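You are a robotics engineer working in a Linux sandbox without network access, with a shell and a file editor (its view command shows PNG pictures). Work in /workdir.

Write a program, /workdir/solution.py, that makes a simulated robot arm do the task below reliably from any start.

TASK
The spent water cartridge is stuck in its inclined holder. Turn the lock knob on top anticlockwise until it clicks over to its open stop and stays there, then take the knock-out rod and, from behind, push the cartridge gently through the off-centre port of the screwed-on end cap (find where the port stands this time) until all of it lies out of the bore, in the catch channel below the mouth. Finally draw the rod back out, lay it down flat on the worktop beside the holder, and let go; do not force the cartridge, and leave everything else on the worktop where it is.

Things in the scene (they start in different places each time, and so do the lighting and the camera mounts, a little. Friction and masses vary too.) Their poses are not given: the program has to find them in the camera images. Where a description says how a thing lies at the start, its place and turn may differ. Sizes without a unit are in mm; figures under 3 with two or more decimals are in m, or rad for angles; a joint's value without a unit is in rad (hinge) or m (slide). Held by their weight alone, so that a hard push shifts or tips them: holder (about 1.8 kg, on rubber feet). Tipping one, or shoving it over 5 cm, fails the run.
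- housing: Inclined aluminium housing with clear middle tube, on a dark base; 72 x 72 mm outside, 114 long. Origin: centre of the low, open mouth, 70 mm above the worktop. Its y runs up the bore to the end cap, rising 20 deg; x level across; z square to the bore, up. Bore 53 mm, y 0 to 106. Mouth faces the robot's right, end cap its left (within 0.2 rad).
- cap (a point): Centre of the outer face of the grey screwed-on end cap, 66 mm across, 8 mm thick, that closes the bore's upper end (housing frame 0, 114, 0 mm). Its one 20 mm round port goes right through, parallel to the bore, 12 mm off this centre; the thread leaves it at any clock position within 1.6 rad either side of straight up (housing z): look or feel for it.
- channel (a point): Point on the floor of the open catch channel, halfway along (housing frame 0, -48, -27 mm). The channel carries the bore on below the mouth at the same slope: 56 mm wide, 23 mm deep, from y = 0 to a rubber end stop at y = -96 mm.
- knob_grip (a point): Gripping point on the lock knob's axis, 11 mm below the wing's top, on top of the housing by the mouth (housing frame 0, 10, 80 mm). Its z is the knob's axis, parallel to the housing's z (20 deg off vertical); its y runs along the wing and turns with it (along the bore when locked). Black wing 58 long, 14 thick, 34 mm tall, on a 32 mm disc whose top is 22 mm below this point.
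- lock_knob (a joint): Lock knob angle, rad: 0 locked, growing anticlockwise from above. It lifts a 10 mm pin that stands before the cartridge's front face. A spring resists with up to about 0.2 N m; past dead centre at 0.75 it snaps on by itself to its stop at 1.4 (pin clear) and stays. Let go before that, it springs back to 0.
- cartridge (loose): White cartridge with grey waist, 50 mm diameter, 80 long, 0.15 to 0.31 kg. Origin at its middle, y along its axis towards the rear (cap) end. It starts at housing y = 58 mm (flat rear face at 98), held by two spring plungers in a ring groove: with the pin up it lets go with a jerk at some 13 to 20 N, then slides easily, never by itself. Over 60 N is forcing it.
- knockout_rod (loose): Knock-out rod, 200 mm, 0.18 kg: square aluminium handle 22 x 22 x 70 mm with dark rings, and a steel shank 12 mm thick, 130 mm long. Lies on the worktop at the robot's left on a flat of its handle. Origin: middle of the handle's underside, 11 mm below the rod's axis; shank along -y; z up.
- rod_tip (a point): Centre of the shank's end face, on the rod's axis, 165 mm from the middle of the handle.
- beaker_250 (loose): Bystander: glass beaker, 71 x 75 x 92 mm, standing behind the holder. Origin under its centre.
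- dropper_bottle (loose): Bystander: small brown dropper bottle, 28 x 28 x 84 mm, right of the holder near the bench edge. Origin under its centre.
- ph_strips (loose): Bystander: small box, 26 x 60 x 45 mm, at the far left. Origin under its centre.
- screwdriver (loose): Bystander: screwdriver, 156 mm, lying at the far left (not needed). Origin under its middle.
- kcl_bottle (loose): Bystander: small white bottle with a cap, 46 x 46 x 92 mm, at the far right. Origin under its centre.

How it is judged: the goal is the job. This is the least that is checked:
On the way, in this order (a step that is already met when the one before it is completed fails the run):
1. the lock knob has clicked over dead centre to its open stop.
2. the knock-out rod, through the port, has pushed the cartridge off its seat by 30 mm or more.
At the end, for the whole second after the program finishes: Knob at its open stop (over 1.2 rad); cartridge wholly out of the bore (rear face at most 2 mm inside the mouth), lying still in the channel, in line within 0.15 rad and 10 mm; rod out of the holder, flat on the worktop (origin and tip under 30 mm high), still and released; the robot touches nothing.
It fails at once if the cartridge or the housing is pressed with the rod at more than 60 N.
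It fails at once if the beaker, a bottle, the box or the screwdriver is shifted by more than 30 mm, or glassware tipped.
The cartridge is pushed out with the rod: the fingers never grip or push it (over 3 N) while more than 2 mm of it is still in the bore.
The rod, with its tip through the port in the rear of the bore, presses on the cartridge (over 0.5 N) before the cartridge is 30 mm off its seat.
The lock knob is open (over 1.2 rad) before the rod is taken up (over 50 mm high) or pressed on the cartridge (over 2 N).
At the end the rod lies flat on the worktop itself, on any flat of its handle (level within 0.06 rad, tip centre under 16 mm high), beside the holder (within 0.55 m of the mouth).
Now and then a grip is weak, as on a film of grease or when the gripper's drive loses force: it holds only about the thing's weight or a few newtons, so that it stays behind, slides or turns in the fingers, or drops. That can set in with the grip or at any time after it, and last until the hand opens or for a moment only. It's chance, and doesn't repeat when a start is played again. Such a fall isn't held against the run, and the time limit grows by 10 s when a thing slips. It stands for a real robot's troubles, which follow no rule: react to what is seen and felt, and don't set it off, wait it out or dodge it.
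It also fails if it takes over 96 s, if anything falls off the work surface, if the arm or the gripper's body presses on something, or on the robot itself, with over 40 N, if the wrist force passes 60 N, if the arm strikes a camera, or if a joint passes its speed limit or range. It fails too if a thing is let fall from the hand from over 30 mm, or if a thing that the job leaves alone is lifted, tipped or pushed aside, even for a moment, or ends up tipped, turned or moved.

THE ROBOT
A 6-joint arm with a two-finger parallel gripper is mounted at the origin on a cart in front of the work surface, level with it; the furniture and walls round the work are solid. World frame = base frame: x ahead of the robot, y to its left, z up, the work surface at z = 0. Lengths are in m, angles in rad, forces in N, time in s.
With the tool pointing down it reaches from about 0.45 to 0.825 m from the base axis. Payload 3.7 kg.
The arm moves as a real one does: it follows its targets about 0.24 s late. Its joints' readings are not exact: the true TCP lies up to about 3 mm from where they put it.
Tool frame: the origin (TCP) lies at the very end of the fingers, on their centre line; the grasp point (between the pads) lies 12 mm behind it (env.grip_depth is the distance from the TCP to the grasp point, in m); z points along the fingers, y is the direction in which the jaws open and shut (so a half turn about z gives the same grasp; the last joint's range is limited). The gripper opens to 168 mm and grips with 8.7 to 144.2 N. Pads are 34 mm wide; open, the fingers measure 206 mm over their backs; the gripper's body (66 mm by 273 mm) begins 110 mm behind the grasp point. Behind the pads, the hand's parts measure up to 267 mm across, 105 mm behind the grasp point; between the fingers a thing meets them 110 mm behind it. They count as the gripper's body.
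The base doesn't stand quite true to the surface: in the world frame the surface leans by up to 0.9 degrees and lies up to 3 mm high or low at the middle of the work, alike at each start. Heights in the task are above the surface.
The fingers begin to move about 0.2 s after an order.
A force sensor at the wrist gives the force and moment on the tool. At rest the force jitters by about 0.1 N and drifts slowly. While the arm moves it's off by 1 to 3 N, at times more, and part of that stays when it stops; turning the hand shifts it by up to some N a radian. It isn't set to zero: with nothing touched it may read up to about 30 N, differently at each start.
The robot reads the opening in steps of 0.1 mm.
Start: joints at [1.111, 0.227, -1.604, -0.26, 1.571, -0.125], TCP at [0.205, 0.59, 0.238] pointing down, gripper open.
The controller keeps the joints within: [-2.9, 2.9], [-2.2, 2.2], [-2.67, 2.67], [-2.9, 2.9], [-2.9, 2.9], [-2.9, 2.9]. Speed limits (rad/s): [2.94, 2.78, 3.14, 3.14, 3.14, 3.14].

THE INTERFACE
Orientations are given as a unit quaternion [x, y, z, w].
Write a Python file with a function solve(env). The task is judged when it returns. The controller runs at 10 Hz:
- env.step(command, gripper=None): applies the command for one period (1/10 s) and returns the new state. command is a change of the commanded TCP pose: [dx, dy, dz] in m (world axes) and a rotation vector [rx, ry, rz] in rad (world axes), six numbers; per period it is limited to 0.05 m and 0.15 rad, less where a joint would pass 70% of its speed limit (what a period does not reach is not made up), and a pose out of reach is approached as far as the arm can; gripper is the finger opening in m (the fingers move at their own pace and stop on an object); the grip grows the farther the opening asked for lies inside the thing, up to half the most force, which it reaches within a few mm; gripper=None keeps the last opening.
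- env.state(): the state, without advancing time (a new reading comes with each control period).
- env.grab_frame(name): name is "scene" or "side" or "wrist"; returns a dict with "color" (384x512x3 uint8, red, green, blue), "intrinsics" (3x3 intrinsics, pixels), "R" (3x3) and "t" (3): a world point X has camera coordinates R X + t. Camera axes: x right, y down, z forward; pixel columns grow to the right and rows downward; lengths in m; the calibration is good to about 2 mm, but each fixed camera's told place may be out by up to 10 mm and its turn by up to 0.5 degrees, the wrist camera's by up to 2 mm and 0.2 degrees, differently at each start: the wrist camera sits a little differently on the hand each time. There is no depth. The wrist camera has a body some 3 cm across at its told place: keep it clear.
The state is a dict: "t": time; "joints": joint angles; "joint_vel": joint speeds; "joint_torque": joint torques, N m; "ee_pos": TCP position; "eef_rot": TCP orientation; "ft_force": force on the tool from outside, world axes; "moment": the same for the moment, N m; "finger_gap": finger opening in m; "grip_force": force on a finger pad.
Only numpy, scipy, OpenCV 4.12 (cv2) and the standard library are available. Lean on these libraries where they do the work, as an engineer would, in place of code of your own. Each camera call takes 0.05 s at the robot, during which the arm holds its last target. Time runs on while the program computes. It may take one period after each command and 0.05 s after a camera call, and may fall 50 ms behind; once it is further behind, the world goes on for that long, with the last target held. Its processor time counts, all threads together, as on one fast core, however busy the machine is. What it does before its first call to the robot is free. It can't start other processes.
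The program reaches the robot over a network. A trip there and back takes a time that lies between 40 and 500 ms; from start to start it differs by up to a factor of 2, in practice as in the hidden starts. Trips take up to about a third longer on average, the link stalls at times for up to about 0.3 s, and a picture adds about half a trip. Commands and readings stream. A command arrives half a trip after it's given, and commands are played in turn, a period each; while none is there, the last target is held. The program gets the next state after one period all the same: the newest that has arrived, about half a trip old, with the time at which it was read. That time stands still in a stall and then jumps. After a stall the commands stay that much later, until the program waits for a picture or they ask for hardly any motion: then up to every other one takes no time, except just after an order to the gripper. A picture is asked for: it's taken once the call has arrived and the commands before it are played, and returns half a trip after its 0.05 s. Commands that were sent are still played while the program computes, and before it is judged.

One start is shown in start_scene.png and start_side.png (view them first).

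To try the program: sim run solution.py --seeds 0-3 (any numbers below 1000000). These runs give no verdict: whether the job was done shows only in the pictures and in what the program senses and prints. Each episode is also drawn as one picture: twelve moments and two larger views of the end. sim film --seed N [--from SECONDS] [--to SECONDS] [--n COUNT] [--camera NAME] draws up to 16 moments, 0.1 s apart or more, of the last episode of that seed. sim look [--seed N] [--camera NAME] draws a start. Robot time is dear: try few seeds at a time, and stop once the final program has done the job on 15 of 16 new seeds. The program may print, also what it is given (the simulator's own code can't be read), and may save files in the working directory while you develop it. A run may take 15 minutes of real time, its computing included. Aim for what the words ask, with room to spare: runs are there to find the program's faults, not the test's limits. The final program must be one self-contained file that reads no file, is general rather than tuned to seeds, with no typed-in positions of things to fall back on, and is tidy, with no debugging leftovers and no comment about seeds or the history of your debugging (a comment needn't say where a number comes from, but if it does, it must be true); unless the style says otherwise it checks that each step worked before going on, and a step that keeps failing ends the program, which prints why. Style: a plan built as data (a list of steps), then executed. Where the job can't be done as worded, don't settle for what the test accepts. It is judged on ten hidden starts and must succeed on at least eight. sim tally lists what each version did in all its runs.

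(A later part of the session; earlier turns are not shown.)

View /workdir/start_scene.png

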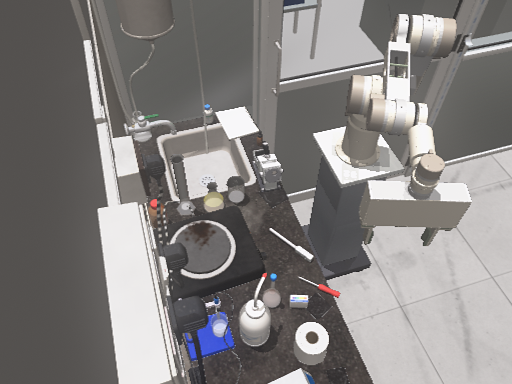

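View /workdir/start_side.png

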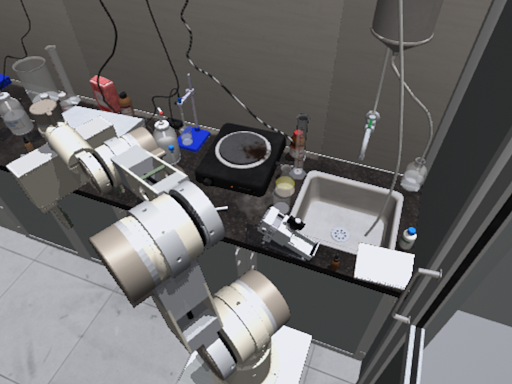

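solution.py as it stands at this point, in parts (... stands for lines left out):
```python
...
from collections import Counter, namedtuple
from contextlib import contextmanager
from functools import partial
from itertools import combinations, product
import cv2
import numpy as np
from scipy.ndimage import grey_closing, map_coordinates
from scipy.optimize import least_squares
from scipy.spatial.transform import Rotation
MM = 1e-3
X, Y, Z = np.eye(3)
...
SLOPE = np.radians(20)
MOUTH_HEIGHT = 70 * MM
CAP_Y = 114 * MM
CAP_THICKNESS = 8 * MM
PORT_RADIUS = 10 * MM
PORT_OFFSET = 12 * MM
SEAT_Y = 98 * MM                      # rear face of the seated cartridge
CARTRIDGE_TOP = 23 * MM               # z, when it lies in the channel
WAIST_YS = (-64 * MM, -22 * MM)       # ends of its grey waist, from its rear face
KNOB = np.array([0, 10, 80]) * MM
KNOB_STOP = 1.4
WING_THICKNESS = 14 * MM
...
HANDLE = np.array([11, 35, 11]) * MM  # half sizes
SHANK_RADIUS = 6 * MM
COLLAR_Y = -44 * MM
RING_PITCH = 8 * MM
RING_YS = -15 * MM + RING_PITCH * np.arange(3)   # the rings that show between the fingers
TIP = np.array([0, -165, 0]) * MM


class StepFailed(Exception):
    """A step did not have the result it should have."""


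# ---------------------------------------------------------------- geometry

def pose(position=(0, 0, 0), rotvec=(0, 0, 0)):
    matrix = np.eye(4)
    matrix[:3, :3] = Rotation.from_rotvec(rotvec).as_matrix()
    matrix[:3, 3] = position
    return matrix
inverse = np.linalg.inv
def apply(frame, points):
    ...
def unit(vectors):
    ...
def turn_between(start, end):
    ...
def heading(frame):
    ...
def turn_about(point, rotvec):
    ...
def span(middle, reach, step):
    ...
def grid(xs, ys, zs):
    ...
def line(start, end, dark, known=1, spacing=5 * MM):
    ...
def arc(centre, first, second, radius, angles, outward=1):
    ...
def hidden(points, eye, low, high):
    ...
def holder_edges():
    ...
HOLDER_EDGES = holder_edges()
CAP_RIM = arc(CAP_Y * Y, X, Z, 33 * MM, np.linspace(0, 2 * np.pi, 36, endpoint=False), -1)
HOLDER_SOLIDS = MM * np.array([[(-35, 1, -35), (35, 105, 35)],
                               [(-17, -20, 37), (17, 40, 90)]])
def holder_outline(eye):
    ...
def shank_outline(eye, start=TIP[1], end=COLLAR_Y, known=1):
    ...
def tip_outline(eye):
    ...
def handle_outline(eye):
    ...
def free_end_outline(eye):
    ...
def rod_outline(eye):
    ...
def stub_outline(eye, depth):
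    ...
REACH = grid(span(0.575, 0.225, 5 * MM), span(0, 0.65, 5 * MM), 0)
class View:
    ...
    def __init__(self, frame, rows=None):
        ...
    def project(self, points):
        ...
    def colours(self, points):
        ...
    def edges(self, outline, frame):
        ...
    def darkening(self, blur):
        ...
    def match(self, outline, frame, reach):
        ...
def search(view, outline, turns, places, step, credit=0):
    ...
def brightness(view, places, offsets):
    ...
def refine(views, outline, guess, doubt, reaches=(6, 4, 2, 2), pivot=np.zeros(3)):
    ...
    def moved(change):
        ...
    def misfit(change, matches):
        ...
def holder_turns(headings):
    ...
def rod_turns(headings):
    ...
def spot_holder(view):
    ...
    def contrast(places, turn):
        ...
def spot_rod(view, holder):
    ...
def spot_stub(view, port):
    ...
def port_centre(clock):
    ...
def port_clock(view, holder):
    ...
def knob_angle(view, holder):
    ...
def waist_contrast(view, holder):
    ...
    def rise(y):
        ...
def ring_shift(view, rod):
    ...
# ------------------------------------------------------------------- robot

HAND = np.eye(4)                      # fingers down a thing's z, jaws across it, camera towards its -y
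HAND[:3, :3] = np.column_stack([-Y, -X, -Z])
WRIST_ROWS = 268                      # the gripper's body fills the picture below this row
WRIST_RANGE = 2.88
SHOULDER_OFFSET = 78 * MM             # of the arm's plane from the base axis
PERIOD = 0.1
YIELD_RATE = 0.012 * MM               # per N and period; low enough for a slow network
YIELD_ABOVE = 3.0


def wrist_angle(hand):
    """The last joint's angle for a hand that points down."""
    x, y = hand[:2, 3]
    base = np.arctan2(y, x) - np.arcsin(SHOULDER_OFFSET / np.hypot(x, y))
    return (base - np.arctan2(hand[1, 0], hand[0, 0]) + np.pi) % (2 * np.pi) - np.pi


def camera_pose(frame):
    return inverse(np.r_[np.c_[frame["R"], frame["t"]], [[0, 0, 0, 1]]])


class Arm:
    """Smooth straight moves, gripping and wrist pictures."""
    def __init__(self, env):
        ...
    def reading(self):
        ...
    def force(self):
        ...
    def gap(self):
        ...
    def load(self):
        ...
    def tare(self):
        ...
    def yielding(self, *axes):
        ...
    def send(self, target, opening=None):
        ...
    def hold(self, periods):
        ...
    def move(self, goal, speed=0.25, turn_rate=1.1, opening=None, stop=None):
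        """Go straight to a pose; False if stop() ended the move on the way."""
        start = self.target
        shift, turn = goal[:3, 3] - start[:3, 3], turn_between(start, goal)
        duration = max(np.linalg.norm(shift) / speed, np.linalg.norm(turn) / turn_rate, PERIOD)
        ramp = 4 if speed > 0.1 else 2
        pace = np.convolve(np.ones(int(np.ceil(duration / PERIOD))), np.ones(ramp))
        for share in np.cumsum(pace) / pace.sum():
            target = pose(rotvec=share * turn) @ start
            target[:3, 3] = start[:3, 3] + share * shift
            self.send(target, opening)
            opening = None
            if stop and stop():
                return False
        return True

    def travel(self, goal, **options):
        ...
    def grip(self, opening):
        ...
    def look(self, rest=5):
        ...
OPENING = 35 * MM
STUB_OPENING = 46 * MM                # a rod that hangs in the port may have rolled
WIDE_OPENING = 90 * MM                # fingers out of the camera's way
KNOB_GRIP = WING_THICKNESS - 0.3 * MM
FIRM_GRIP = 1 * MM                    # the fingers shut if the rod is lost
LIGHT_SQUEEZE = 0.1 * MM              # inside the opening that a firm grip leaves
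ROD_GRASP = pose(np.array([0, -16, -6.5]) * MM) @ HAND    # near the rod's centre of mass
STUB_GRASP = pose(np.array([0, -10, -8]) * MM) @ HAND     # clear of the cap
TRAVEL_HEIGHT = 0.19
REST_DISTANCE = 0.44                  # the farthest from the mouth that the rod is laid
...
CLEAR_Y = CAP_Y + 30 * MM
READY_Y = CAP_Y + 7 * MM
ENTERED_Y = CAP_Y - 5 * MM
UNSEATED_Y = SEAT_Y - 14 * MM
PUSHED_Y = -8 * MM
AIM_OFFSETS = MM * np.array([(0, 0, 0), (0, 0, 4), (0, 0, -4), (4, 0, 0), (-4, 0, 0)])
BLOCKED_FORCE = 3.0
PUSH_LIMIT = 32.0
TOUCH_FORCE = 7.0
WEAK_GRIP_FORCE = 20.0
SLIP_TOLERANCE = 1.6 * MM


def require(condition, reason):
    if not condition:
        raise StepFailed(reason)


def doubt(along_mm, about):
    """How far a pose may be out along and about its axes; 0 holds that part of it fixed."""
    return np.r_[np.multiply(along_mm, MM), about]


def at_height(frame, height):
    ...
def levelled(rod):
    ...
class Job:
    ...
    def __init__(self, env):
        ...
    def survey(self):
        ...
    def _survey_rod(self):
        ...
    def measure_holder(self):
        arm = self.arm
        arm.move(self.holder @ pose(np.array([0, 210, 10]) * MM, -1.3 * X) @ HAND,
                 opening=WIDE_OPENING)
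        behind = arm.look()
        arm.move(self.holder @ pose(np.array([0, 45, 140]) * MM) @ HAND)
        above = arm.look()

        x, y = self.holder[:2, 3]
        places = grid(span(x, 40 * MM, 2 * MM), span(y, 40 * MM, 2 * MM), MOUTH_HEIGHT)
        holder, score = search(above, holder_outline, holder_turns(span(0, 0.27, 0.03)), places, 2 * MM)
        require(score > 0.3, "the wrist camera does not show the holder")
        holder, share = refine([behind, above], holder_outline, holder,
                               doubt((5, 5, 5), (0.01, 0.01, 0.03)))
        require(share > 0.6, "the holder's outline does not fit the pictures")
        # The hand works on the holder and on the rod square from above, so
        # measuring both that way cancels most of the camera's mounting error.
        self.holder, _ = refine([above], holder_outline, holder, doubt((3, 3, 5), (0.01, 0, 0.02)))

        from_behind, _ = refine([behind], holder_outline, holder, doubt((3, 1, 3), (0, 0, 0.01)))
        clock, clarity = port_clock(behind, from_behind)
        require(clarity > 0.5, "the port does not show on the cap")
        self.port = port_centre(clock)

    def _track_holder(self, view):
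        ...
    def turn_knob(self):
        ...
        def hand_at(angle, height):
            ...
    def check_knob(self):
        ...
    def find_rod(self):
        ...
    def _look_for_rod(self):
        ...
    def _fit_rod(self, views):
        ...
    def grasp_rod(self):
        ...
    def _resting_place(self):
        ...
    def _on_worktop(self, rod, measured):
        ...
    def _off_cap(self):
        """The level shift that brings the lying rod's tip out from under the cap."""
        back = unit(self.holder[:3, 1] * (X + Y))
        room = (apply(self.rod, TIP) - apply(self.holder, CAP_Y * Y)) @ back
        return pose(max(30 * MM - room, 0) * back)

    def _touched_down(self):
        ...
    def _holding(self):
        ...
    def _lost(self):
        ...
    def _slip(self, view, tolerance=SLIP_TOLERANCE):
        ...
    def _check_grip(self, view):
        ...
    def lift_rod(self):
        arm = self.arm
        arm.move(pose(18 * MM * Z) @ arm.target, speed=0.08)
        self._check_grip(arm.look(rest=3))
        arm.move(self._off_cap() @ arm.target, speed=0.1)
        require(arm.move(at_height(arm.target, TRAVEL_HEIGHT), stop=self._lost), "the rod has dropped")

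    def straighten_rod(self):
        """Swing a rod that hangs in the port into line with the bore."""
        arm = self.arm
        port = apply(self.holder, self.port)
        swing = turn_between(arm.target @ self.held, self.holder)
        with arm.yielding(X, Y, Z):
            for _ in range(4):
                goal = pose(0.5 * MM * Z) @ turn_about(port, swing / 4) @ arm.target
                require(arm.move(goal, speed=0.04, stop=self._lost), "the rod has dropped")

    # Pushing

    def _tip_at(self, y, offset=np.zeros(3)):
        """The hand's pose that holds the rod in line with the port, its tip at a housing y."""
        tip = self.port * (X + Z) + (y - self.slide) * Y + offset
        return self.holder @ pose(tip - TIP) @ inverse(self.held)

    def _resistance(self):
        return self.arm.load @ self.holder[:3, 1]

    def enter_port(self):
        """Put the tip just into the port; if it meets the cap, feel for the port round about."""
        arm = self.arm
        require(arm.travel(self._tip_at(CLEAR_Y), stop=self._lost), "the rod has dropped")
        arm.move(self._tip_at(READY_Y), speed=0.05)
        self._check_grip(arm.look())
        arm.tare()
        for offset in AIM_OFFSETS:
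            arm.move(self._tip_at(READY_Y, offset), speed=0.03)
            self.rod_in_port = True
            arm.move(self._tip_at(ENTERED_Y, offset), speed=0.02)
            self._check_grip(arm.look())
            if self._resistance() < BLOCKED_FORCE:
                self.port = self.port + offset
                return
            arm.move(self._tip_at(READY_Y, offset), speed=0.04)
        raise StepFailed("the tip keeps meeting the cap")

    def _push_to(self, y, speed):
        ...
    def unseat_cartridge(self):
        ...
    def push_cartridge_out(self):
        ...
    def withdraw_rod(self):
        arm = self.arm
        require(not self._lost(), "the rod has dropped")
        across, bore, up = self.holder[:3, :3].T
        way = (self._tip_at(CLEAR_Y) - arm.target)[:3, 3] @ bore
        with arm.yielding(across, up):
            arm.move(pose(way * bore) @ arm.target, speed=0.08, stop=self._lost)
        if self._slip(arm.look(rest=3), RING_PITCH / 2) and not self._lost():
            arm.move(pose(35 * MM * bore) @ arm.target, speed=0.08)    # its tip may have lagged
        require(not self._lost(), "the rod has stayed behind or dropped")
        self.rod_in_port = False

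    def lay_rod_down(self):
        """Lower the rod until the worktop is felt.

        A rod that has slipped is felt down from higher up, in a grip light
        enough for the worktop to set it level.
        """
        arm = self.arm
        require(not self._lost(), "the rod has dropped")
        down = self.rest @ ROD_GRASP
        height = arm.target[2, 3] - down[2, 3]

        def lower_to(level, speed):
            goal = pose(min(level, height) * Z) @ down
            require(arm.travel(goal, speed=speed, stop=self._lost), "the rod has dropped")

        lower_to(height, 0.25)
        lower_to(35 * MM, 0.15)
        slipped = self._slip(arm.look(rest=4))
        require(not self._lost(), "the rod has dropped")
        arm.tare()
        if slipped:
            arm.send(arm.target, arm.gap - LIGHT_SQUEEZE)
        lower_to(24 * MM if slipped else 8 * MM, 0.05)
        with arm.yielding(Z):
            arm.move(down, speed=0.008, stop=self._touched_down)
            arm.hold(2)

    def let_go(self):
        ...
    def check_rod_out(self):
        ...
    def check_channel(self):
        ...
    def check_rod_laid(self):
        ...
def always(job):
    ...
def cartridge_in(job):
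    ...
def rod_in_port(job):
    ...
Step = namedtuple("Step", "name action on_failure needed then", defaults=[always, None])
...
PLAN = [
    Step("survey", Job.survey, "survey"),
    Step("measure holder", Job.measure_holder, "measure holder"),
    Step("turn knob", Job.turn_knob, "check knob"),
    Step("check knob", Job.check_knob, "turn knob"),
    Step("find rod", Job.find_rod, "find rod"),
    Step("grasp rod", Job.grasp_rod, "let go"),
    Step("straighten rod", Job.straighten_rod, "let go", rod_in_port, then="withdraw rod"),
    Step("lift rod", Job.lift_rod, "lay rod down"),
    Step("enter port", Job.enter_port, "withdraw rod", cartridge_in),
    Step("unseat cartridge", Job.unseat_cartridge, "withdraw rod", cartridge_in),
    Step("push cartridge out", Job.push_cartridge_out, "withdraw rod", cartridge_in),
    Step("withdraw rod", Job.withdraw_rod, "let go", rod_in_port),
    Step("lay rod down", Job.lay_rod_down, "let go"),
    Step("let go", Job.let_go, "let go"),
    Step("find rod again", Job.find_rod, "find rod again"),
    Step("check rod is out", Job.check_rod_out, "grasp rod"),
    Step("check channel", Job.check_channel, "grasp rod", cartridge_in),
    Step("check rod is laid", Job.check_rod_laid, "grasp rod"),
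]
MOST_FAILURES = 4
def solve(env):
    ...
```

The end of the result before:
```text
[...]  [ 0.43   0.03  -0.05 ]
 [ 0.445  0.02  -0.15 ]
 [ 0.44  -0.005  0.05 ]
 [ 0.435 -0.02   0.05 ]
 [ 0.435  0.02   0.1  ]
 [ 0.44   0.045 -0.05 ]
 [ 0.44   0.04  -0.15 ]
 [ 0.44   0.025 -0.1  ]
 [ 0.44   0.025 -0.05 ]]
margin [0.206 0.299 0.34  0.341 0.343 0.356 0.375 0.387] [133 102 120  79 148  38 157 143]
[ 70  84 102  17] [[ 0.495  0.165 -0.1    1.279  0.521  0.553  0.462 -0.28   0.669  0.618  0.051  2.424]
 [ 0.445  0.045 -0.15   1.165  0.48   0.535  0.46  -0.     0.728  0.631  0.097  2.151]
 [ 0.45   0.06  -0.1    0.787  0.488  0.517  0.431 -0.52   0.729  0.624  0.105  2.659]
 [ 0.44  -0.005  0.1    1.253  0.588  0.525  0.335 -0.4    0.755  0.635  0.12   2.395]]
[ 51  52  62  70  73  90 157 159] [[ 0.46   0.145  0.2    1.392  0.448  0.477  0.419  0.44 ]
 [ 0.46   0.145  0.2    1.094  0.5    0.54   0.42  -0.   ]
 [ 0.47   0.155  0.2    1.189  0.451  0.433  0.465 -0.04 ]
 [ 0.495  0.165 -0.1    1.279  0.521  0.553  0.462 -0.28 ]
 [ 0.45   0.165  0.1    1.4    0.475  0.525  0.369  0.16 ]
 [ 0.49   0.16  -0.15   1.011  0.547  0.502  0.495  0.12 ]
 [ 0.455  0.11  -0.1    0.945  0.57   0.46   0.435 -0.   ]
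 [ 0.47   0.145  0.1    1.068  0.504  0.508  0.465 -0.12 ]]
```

```bash
cd /workdir; python3 - <<'E'
s=open('solution.py').read()
def rep(a,b):
    global s
    assert a in s,a
    s=s.replace(a,b)
rep('''        room = (apply(self.rod, TIP) - apply(self.holder, CAP_Y * Y)) @ back
        return pose(max(30 * MM - room, 0) * back)
''','''        from_cap = apply(self.rod, TIP) - apply(self.holder, CAP_Y * Y)
        aside = np.cross(back, Z)
        aside *= np.copysign(1, from_cap @ aside)
        ways_out = [max(room - from_cap @ way, 0) * way
                    for way, room in ((back, 30 * MM), (aside, 60 * MM))]
        return pose(min(ways_out, key=np.linalg.norm))
''')
rep('''    def _resistance(self)''','''    def _carry_to(self, goal, speed=0.25):
        require(self.arm.travel(goal, speed=speed, stop=self._lost), "the rod has dropped")

    def _behind_port(self):
        """The hand's pose behind the port with the rod level, its tip higher than the holder."""
        rod = levelled(self._tip_at(CLEAR_Y) @ self.held)
        return at_height(rod @ inverse(self.held), TRAVEL_HEIGHT)

    def _resistance(self)''')
rep('''        require(arm.travel(self._tip_at(CLEAR_Y), stop=self._lost), "the rod has dropped")
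''','''        self._carry_to(self._behind_port())
        self._carry_to(self._tip_at(CLEAR_Y))
''')
rep('''        require(arm.move(at_height(arm.target, TRAVEL_HEIGHT), stop=self._lost), "the rod has dropped")
''','''        self._carry_to(at_height(arm.target, TRAVEL_HEIGHT))
''')
rep('''                goal = pose(0.5 * MM * Z) @ turn_about(port, swing / 4) @ arm.target
                require(arm.move(goal, speed=0.04, stop=self._lost), "the rod has dropped")
''','''                self._carry_to(pose(0.5 * MM * Z) @ turn_about(port, swing / 4) @ arm.target, 0.04)
''')
rep('''            goal = pose(min(level, height) * Z) @ down
            require(arm.travel(goal, speed=speed, stop=self._lost), "the rod has dropped")
''','''            self._carry_to(pose(min(level, height) * Z) @ down, speed)
''')
rep('''or dropped")
        self.rod_in_port = False
''','''or dropped")
        self.rod_in_port = False
        self._carry_to(self._behind_port())
''')
rep('''        down = self.rest @ ROD_GRASP
''','''        barely_lifted = arm.target[2, 3] < 50 * MM
        down = (self.rod if barely_lifted else self.rest) @ ROD_GRASP
''')
open('solution.py','w').write(s)
E
sim run solution.py --seeds 205,1070,1073,1062
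```

```text
seed 205: ran (51.28 s, 1.01 s of it while the program computed)
  peaks (forces smoothed over 0.04 s; joint_speed as a share of its limit): {'wrist_N': 5.36, 'joint_speed': 0.41}
  printed:
    Done: knob open, cartridge pushed out, rod on the worktop.
seed 1070: ran (52.38 s, 1.76 s of it while the program computed)
  peaks (forces smoothed over 0.04 s; joint_speed as a share of its limit): {'wrist_N': 22.21, 'joint_speed': 0.68}
  printed:
    'grasp rod' failed: the fingers have missed the rod; going on with 'let go'.
    'check channel' failed: the rod has not got as far as the cartridge; going on with 'grasp rod'.
    'grasp rod' failed: the fingers have missed the rod; going on with 'let go'.
    'check channel' failed: the rod has not got as far as the cartridge; going on with 'grasp rod'.
    'grasp rod' failed: the fingers have missed the rod; going on with 'let go'.
    'check channel' failed: the rod has not got as far as the cartridge; going on with 'grasp rod'.
    'grasp rod' failed: the fingers have missed the rod; going on with 'let go'.
    Giving up: 'check channel' keeps failing: the rod has not got as far as the cartridge.
seed 1073: ran (50.96 s, 0.82 s of it while the program computed)
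  peaks (forces smoothed over 0.04 s; joint_speed as a share of its limit): {'wrist_N': 5.64, 'joint_speed': 0.53}
  printed:
    Done: knob open, cartridge pushed out, rod on the worktop.
seed 1062: ran (49.46 s, 1.05 s of it while the program computed)
  peaks (forces smoothed over 0.04 s; joint_speed as a share of its limit): {'wrist_N': 4.95, 'joint_speed': 0.42}
  printed:
    Done: knob open, cartridge pushed out, rod on the worktop.
seed 205 drawn, picture: /workdir/pics/film_33_205.png
seed 1062 drawn, picture: /workdir/pics/film_33_1062.png
seed 1070 drawn, picture: /workdir/pics/film_33_1070.png
seed 1073 drawn, picture: /workdir/pics/film_33_1073.png
4 run
```

View /workdir/pics/film_33_1070.png

```bash
cd /workdir; f=$(sim film --seed 1070 --from 14 --to 27 --n 12 --camera wrist | grep -o '/workdir.*png'); cp $f v.png
```

View /workdir/v.png

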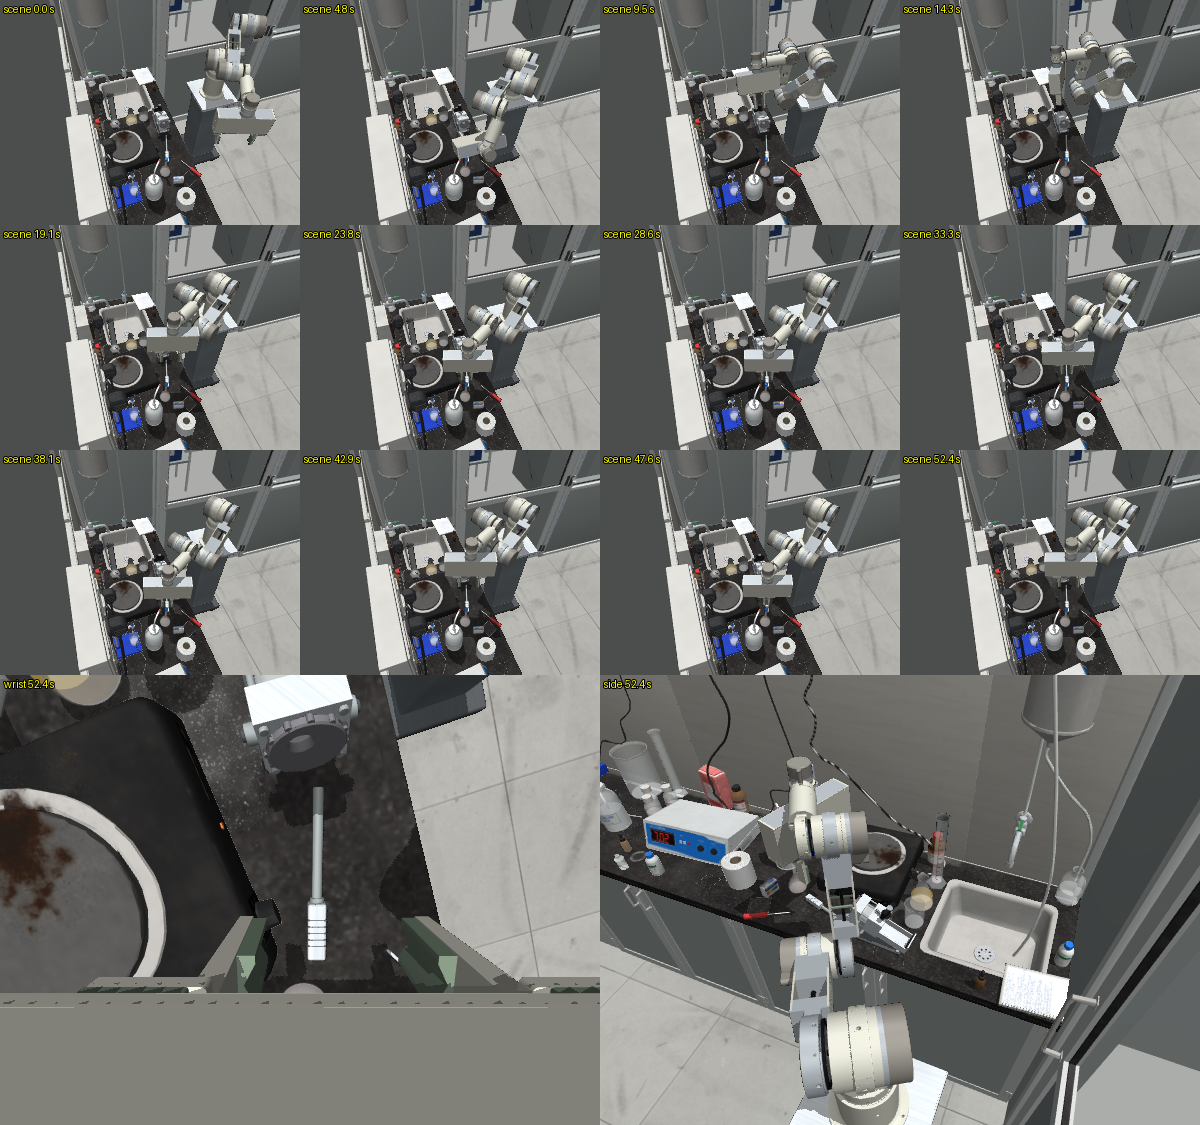

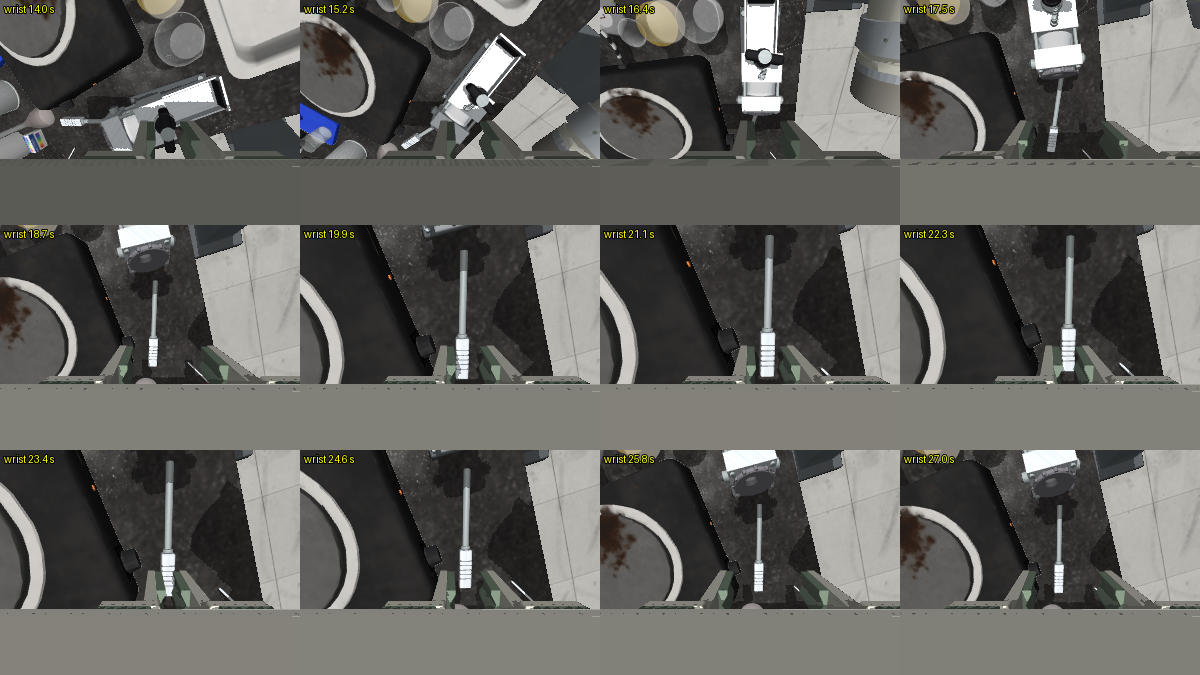

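```bash
cd /workdir; python3 - <<'E'
s=open('solution.py').read()
def rep(a,b):
    global s
    assert a in s,a
    s=s.replace(a,b)
def between(a,b,new):
    global s
    s=s[:s.index(a)]+new+s[s.index(b):]
rep("PERIOD = 0.1\n","""SHOULDER_HEIGHT = 0.310
WRIST_LENGTH = 0.230                  # from the fourth joint to the tool's axis
TOOL_LENGTH = 0.313                   # from there to the TCP
STRETCH_LIMIT = 0.645                 # at 0.66 the elbow is straight and may flip over
PERIOD = 0.1
""")
between("def wrist_angle","def camera_pose",'''def base_angle(point):
    """The first joint's angle that brings a point into the arm's plane."""
    return np.arctan2(point[1], point[0]) - np.arcsin(SHOULDER_OFFSET / np.hypot(*point[:2]))


def wrist_angle(hand):
    """The last joint's angle for a hand that points down."""
    return (base_angle(hand[:3, 3]) - np.arctan2(hand[1, 0], hand[0, 0]) + np.pi) % (2 * np.pi) - np.pi


def stretch(hand):
    """The distance from the shoulder to the fourth joint that a hand's pose needs."""
    wrist = apply(hand, -TOOL_LENGTH * Z)
    normal = pose(rotvec=base_angle(wrist) * Z)[:3, 1]
    fourth = wrist - WRIST_LENGTH * unit(np.cross(hand[:3, 2], normal))
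    return np.linalg.norm(fourth - SHOULDER_OFFSET * normal - SHOULDER_HEIGHT * Z)


''')
r='''def require(condition, reason):
    if not condition:
        raise StepFailed(reason)


'''
rep(r,'');rep("# ---------------------------------------------------------------- geometry",r+"# ---------------------------------------------------------------- geometry")
rep("        start = self.target\n",'        require(stretch(goal) < STRETCH_LIMIT, "the place is out of the arm\'s reach")\n        start = self.target\n')
rep('''        arm.move(self.holder @ pose(np.array([0, 210, 10]) * MM, -1.3 * X) @ HAND,
                 opening=WIDE_OPENING)
''','''        facing_cap = pose(np.array([0, 210, 10]) * MM, -1.3 * X) @ HAND
        for raised in np.arange(0, 0.5, 0.03):    # as square on to the cap as the reach allows
            lookout = self.holder @ turn_about(CAP_Y * Y, raised * X) @ facing_cap
            if stretch(lookout) < STRETCH_LIMIT - 12 * MM:
                break
        arm.move(lookout, opening=WIDE_OPENING)
''')
open('solution.py','w').write(s)
E
python3 - <<'E'
from solution import *
import pickle,glob
fx,fr,log=pickle.load(open(sorted(glob.glob('d/p1*'))[-1],'rb'))
for f,s in fr[:4]: print(stretch(pose(s['ee_pos'],Rotation.from_quat(s['eef_rot']).as_rotvec())),np.sqrt(.3346**2+.3257**2+2*.3346*.3257*np.cos(s['joints'][2])))
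S=pose([0.2052, 0.5899, 0.238],Rotation.from_quat([.815,.5794,0,0]).as_rotvec())
for x,y,h in [(.44,.06,-.2),(.425,-.03,.2),(.5,.17,-.1),(.51,.18,-.2),(.46,.16,.2)]:
    T=pose([x,y,.07])@holder_turns([h])[0]
    for r in np.arange(0,.5,.03):
        L=T@turn_about(CAP_Y*Y,r*X)@pose(np.array([0, 210, 10]) * MM, -1.3 * X) @ HAND
        if stretch(L)<.633:break
    P=[]
    for u in np.linspace(0,1,20):
        M=pose(rotvec=u*turn_between(S,L))@S;M[:3,3]=S[:3,3]+u*(L-S)[:3,3];P.append(stretch(M))
    print(x,y,h,r,stretch(L),max(P),turn_between(S,L).round(2),'stub',stretch(T@pose(CAP_Y*Y,-.75*X)@pose(.14*Y+.07*Z)@STUB_GRASP))
print([stretch(pose([.56,.51,z])@HAND) for z in (0,.19)])
E
sim run solution.py --seeds 1070,1090
```

```text
0.4257443427158415 0.4260096066805747
0.5070078103798521 0.5073897339997164
0.5344033331135252 0.5347669661375072
0.4070134299781827 0.4073812807791774
0.44 0.06 -0.2 0.0 0.5961898790209308 0.5961898790209307 [-0.37 -1.34 -2.69] stub 0.47009921075401073
0.425 -0.03 0.2 0.0 0.3717802974994962 0.45818402565225963 [-0.08 -1.25 -2.35] stub 0.2844477338174628
0.5 0.17 -0.1 0.18 0.6314307814322075 0.6314307814322075 [-0.24 -1.08 -2.71] stub 0.5615390601957743
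0.51 0.18 -0.2 0.32999999999999996 0.6238416219935984 0.6238416219935984 [-0.24 -0.89 -2.87] stub 0.5992356338581728
0.46 0.16 0.2 0.0 0.5596260674665805 0.5596260674665805 [-0.08 -1.25 -2.35] stub 0.44929050485126765
[np.float64(0.523411544148218), np.float64(0.5578527086495341)]
seed 1070: ran (51.58 s, 0.72 s of it while the program computed)
  peaks (forces smoothed over 0.04 s; joint_speed as a share of its limit): {'wrist_N': 14.87, 'joint_speed': 0.57}
  printed:
    Done: knob open, cartridge pushed out, rod on the worktop.
seed 1090: ran (50.9 s, 0.75 s of it while the program computed)
  peaks (forces smoothed over 0.04 s; joint_speed as a share of its limit): {'wrist_N': 13.18, 'joint_speed': 0.59}
  printed:
    Done: knob open, cartridge pushed out, rod on the worktop.
seed 1070 drawn, picture: /workdir/pics/film_35_1070.png
seed 1090 drawn, picture: /workdir/pics/film_35_1090.png
2 run
```

```bash
cd /workdir; (cat solution.py inject.py; echo "inject('push cartridge out',15,.03,6)") > dev.py; sim run dev.py --seeds 33
```

```text
seed 33: ran (72.83 s, 1.77 s of it while the program computed)
  peaks (forces smoothed over 0.04 s; joint_speed as a share of its limit): {'wrist_N': 27.35, 'joint_speed': 0.41}
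  printed:
    'lift rod' failed: the handle has slipped out of the fingers; going on with 'lay rod down'.
    'lay rod down' failed: the rod has dropped; going on with 'let go'.
    'check channel' failed: the rod has not got as far as the cartridge; going on with 'grasp rod'.
    INJECT 43.15
    'push cartridge out' failed: the handle has slipped out of the fingers; going on with 'withdraw rod'.
    'withdraw rod' failed: the rod has dropped; going on with 'let go'.
    'check rod is out' failed: the rod hangs in the port; going on with 'grasp rod'.
    Done: knob open, cartridge pushed out, rod on the worktop.
seed 33 drawn, picture: /workdir/pics/film_36_33.png
1 run
```

```bash
cd /workdir; md5sum solution.py; sim run solution.py --seeds 300-307 | grep -v drawn
```

```text
0e7609918fdf666da8ebd73f8e106e3a  solution.py
seed 300: ran (49.28 s, 0.91 s of it while the program computed)
  peaks (forces smoothed over 0.04 s; joint_speed as a share of its limit): {'wrist_N': 6.94, 'joint_speed': 0.47}
  printed:
    Done: knob open, cartridge pushed out, rod on the worktop.
seed 301: ran (54.4 s, 0.76 s of it while the program computed)
  peaks (forces smoothed over 0.04 s; joint_speed as a share of its limit): {'wrist_N': 17.64, 'joint_speed': 0.5}
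  printed:
    Done: knob open, cartridge pushed out, rod on the worktop.
seed 302: ran (59.26 s, 1.08 s of it while the program computed)
  peaks (forces smoothed over 0.04 s; joint_speed as a share of its limit): {'wrist_N': 21.96, 'joint_speed': 0.47}
  printed:
    'lift rod' failed: the handle has slipped out of the fingers; going on with 'lay rod down'.
    'lay rod down' failed: the rod has dropped; going on with 'let go'.
    'let go' failed: the fingers have not opened; going on with 'let go'.
    'check channel' failed: the rod has not got as far as the cartridge; going on with 'grasp rod'.
    Done: knob open, cartridge pushed out, rod on the worktop.
seed 303: ran (53.29 s, 0.69 s of it while the program computed)
  peaks (forces smoothed over 0.04 s; joint_speed as a share of its limit): {'wrist_N': 6.54, 'joint_speed': 0.41}
  printed:
    Done: knob open, cartridge pushed out, rod on the worktop.
seed 304: ran (49.33 s, 0.91 s of it while the program computed)
  peaks (forces smoothed over 0.04 s; joint_speed as a share of its limit): {'wrist_N': 7.31, 'joint_speed': 0.44}
  printed:
    Done: knob open, cartridge pushed out, rod on the worktop.
seed 305: ran (51.93 s, 0.92 s of it while the program computed)
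  peaks (forces smoothed over 0.04 s; joint_speed as a share of its limit): {'wrist_N': 5.68, 'joint_speed': 0.44}
  printed:
    Done: knob open, cartridge pushed out, rod on the worktop.
seed 306: ran (49.26 s, 0.78 s of it while the program computed)
  peaks (forces smoothed over 0.04 s; joint_speed as a share of its limit): {'wrist_N': 11.16, 'joint_speed': 0.47}
  printed:
    Done: knob open, cartridge pushed out, rod on the worktop.
seed 307: ran (50.5 s, 1.05 s of it while the program computed)
  peaks (forces smoothed over 0.04 s; joint_speed as a share of its limit): {'wrist_N': 7.61, 'joint_speed': 0.43}
  printed:
    Done: knob open, cartridge pushed out, rod on the worktop.
8 run
```

```bash
cd /workdir; sim run solution.py --seeds 308-315 | grep -v drawn; python3 - <<'E'
import cv2,glob,numpy as np
A=[];B=[]
for s in range(300,316):
    im=cv2.imread(glob.glob('pics/film_*_%d.png'%s)[0])
    A.append(cv2.putText(cv2.resize(im[735:995,230:430],None,fx=1.2,fy=1.2),str(s),(4,16),0,.6,(0,0,255),2))
    B.append(cv2.resize(np.hstack([im[70:205,115:215],im[520:655,1015:1115]]),None,fx=2.4,fy=2.4,interpolation=cv2.INTER_CUBIC))
cv2.imwrite('v.png',np.vstack([np.hstack(A[:8]),np.hstack(A[8:])]))
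cv2.imwrite('v2.png',np.vstack([np.hstack(B[i:i+4]) for i in range(0,16,4)]))
E
md5sum solution.py; sim tally | tail -8
```

View /workdir/v.png

View /workdir/v2.png

```text
seed 308: ran (51.58 s, 1.06 s of it while the program computed)
  peaks (forces smoothed over 0.04 s; joint_speed as a share of its limit): {'wrist_N': 13.86, 'joint_speed': 0.41}
  printed:
    Done: knob open, cartridge pushed out, rod on the worktop.
seed 309: ran (51.35 s, 0.73 s of it while the program computed)
  peaks (forces smoothed over 0.04 s; joint_speed as a share of its limit): {'wrist_N': 8.17, 'joint_speed': 0.41}
  printed:
    Done: knob open, cartridge pushed out, rod on the worktop.
seed 310: ran (50.11 s, 0.76 s of it while the program computed)
  peaks (forces smoothed over 0.04 s; joint_speed as a share of its limit): {'wrist_N': 6.14, 'joint_speed': 0.41}
  printed:
    Done: knob open, cartridge pushed out, rod on the worktop.
seed 311: ran (48.96 s, 0.88 s of it while the program computed)
  peaks (forces smoothed over 0.04 s; joint_speed as a share of its limit): {'wrist_N': 9.9, 'joint_speed': 0.47}
  printed:
    Done: knob open, cartridge pushed out, rod on the worktop.
seed 312: ran (51.3 s, 0.85 s of it while the program computed)
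  peaks (forces smoothed over 0.04 s; joint_speed as a share of its limit): {'wrist_N': 7.11, 'joint_speed': 0.48}
  printed:
    Done: knob open, cartridge pushed out, rod on the worktop.
seed 313: ran (51.73 s, 0.88 s of it while the program computed)
  peaks (forces smoothed over 0.04 s; joint_speed as a share of its limit): {'wrist_N': 5.12, 'joint_speed': 0.41}
  printed:
    Done: knob open, cartridge pushed out, rod on the worktop.
seed 314: ran (51.07 s, 1.03 s of it while the program computed)
  peaks (forces smoothed over 0.04 s; joint_speed as a share of its limit): {'wrist_N': 11.64, 'joint_speed': 0.46}
  printed:
    Done: knob open, cartridge pushed out, rod on the worktop.
seed 315: ran (52.34 s, 0.76 s of it while the program computed)
  peaks (forces smoothed over 0.04 s; joint_speed as a share of its limit): {'wrist_N': 14.63, 'joint_speed': 0.41}
  printed:
    Done: knob open, cartridge pushed out, rod on the worktop.
8 run
0e7609918fdf666da8ebd73f8e106e3a  solution.py
version 9, dev9.py: 1 runs, on seeds 9; peak wrist force 24 N, highest fall 4 mm, largest shift of a thing to be left alone 0 mm
version 10, dev18.py: 1 runs, on seeds 18; peak wrist force 17 N, highest fall 90 mm, largest shift of a thing to be left alone 0 mm
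version 11, dev21.py: 1 runs, on seeds 21; peak wrist force 14 N, highest fall 1 mm, largest shift of a thing to be left alone 0 mm
version 12, solution.py: 4 runs, on seeds 100-103; peak wrist force 17 N, highest fall 2 mm, largest shift of a thing to be left alone 0 mm
version 13, solution.py: 8 runs, on seeds 200-207; peak wrist force 15 N, highest fall 2 mm, largest shift of a thing to be left alone 0 mm
version 14, solution.py: 4 runs, on seeds 205,1062,1070,1073; peak wrist force 22 N, highest fall 2 mm, largest shift of a thing to be left alone 0 mm
version 15, solution.py as it stands: 18 runs, on seeds 300-315,1070,1090; peak wrist force 22 N, highest fall 2 mm, largest shift of a thing to be left alone 0 mm
version 16, dev.py: 1 runs, on seeds 33; peak wrist force 27 N, highest fall 11 mm, largest shift of a thing to be left alone 0 mm
```

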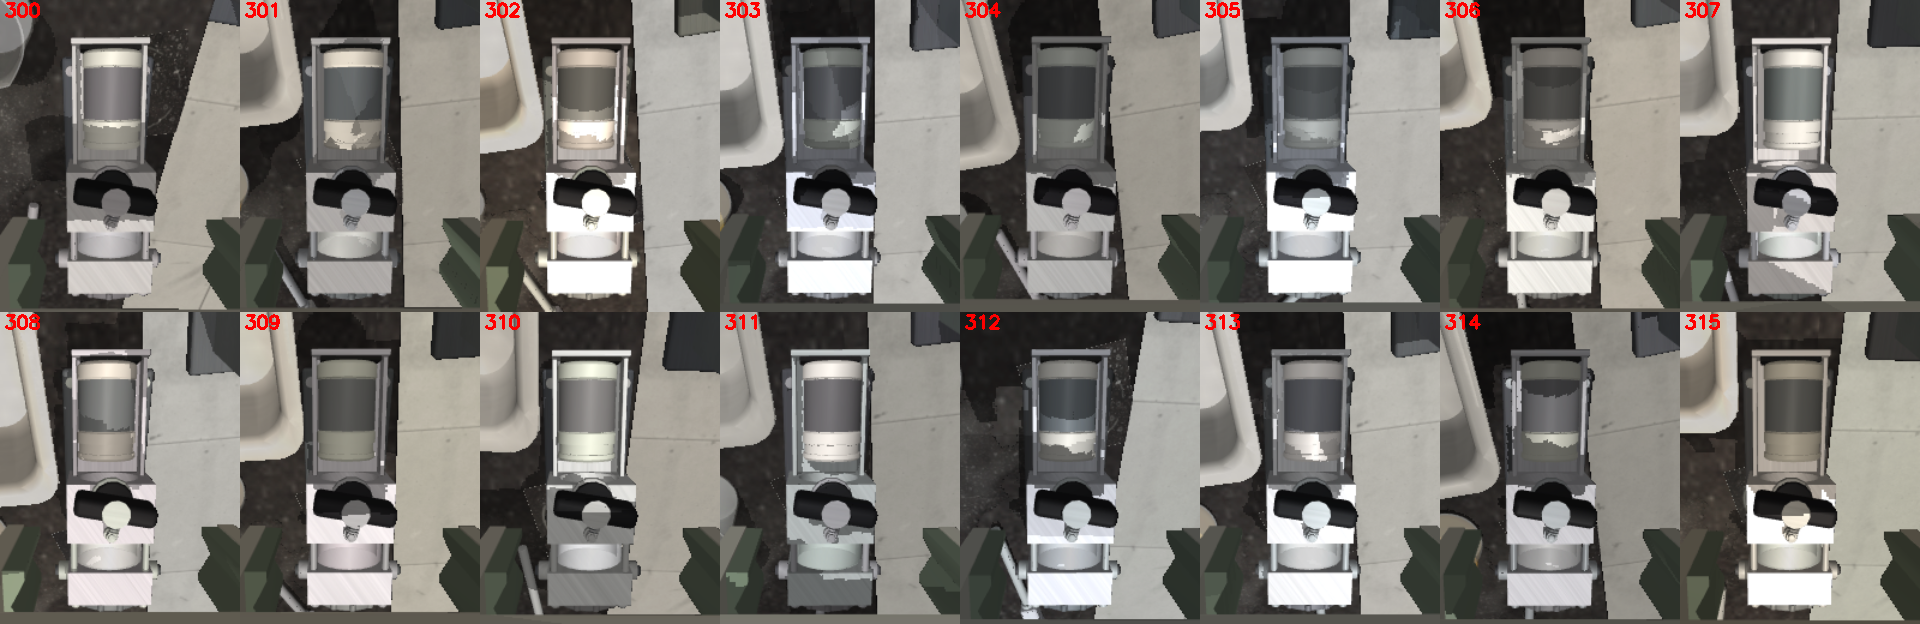

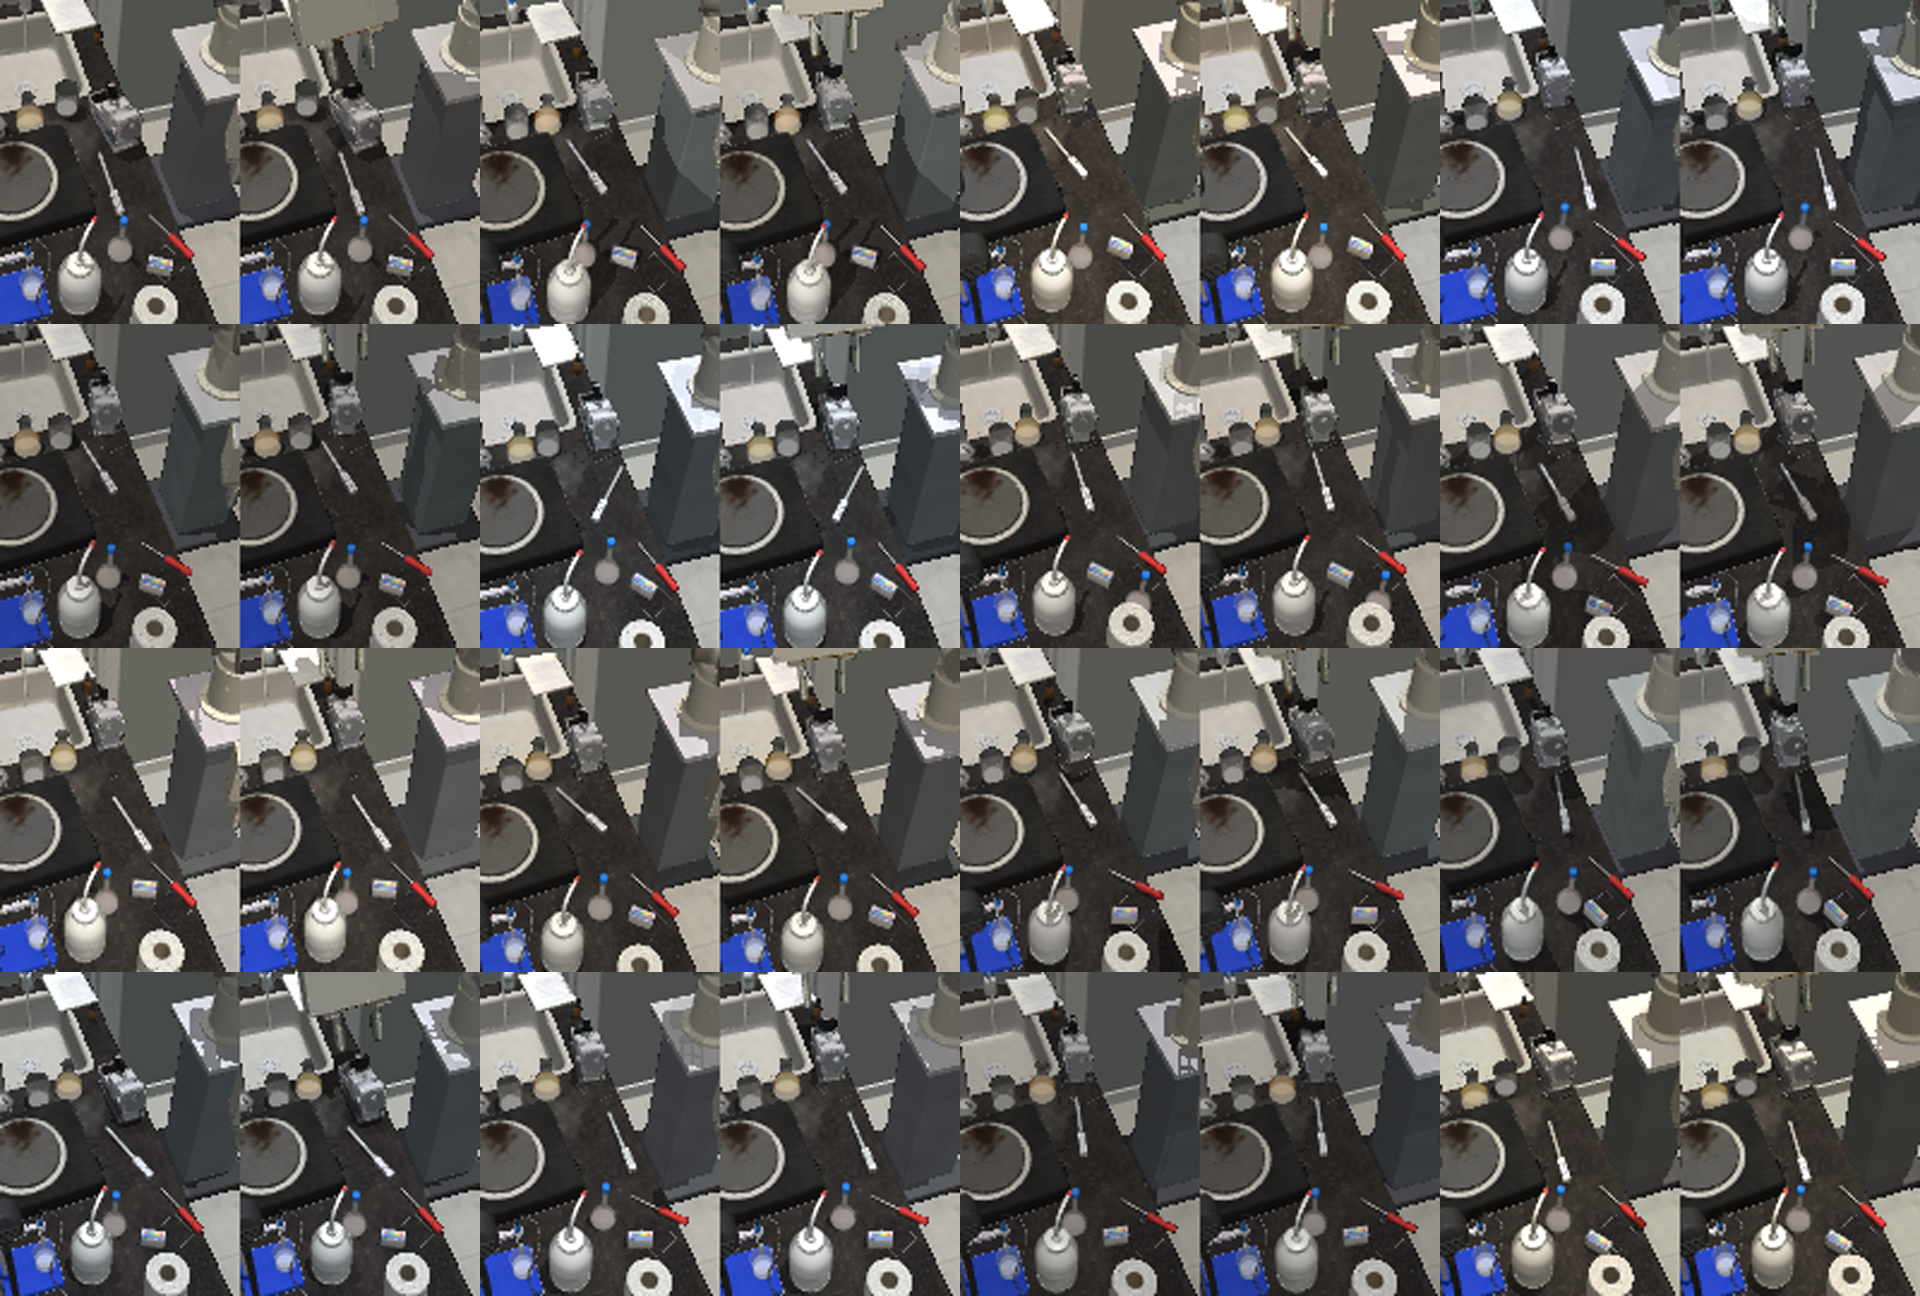

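```bash
cd /workdir; sim tally; grep -nE 'dbg|open\(|pickle|seed' solution.py; mkdir -p scratch; mv d looks dev*.py p0.py p1.py part?.py t?.py al.py v.py show.py wrap.py probe.py inject.py v*.png a.png b.png c.png scratch/; ls
```

```text
versions 1-4: 8 runs
version 5, dev.py: 3 runs, on seeds 3-4,6; peak wrist force 43 N, highest fall 2 mm, largest shift of a thing to be left alone 0 mm
version 6, dev7.py: 1 runs, on seeds 7; peak wrist force 27 N, highest fall 125 mm, largest shift of a thing to be left alone 0 mm
version 7, dev8.py: 1 runs, on seeds 8; peak wrist force 17 N, highest fall 66 mm, largest shift of a thing to be left alone 0 mm
version 8, dev8.py: 1 runs, on seeds 8; peak wrist force 15 N, highest fall 66 mm, largest shift of a thing to be left alone 0 mm
version 9, dev9.py: 1 runs, on seeds 9; peak wrist force 24 N, highest fall 4 mm, largest shift of a thing to be left alone 0 mm
version 10, dev18.py: 1 runs, on seeds 18; peak wrist force 17 N, highest fall 90 mm, largest shift of a thing to be left alone 0 mm
version 11, dev21.py: 1 runs, on seeds 21; peak wrist force 14 N, highest fall 1 mm, largest shift of a thing to be left alone 0 mm
version 12, solution.py: 4 runs, on seeds 100-103; peak wrist force 17 N, highest fall 2 mm, largest shift of a thing to be left alone 0 mm
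version 13, solution.py: 8 runs, on seeds 200-207; peak wrist force 15 N, highest fall 2 mm, largest shift of a thing to be left alone 0 mm
version 14, solution.py: 4 runs, on seeds 205,1062,1070,1073; peak wrist force 22 N, highest fall 2 mm, largest shift of a thing to be left alone 0 mm
version 15, solution.py as it stands: 18 runs, on seeds 300-315,1070,1090; peak wrist force 22 N, highest fall 2 mm, largest shift of a thing to be left alone 0 mm
version 16, dev.py: 1 runs, on seeds 33; peak wrist force 27 N, highest fall 11 mm, largest shift of a thing to be left alone 0 mm
pics
scratch
solution.py
start_scene.png
start_side.png
```

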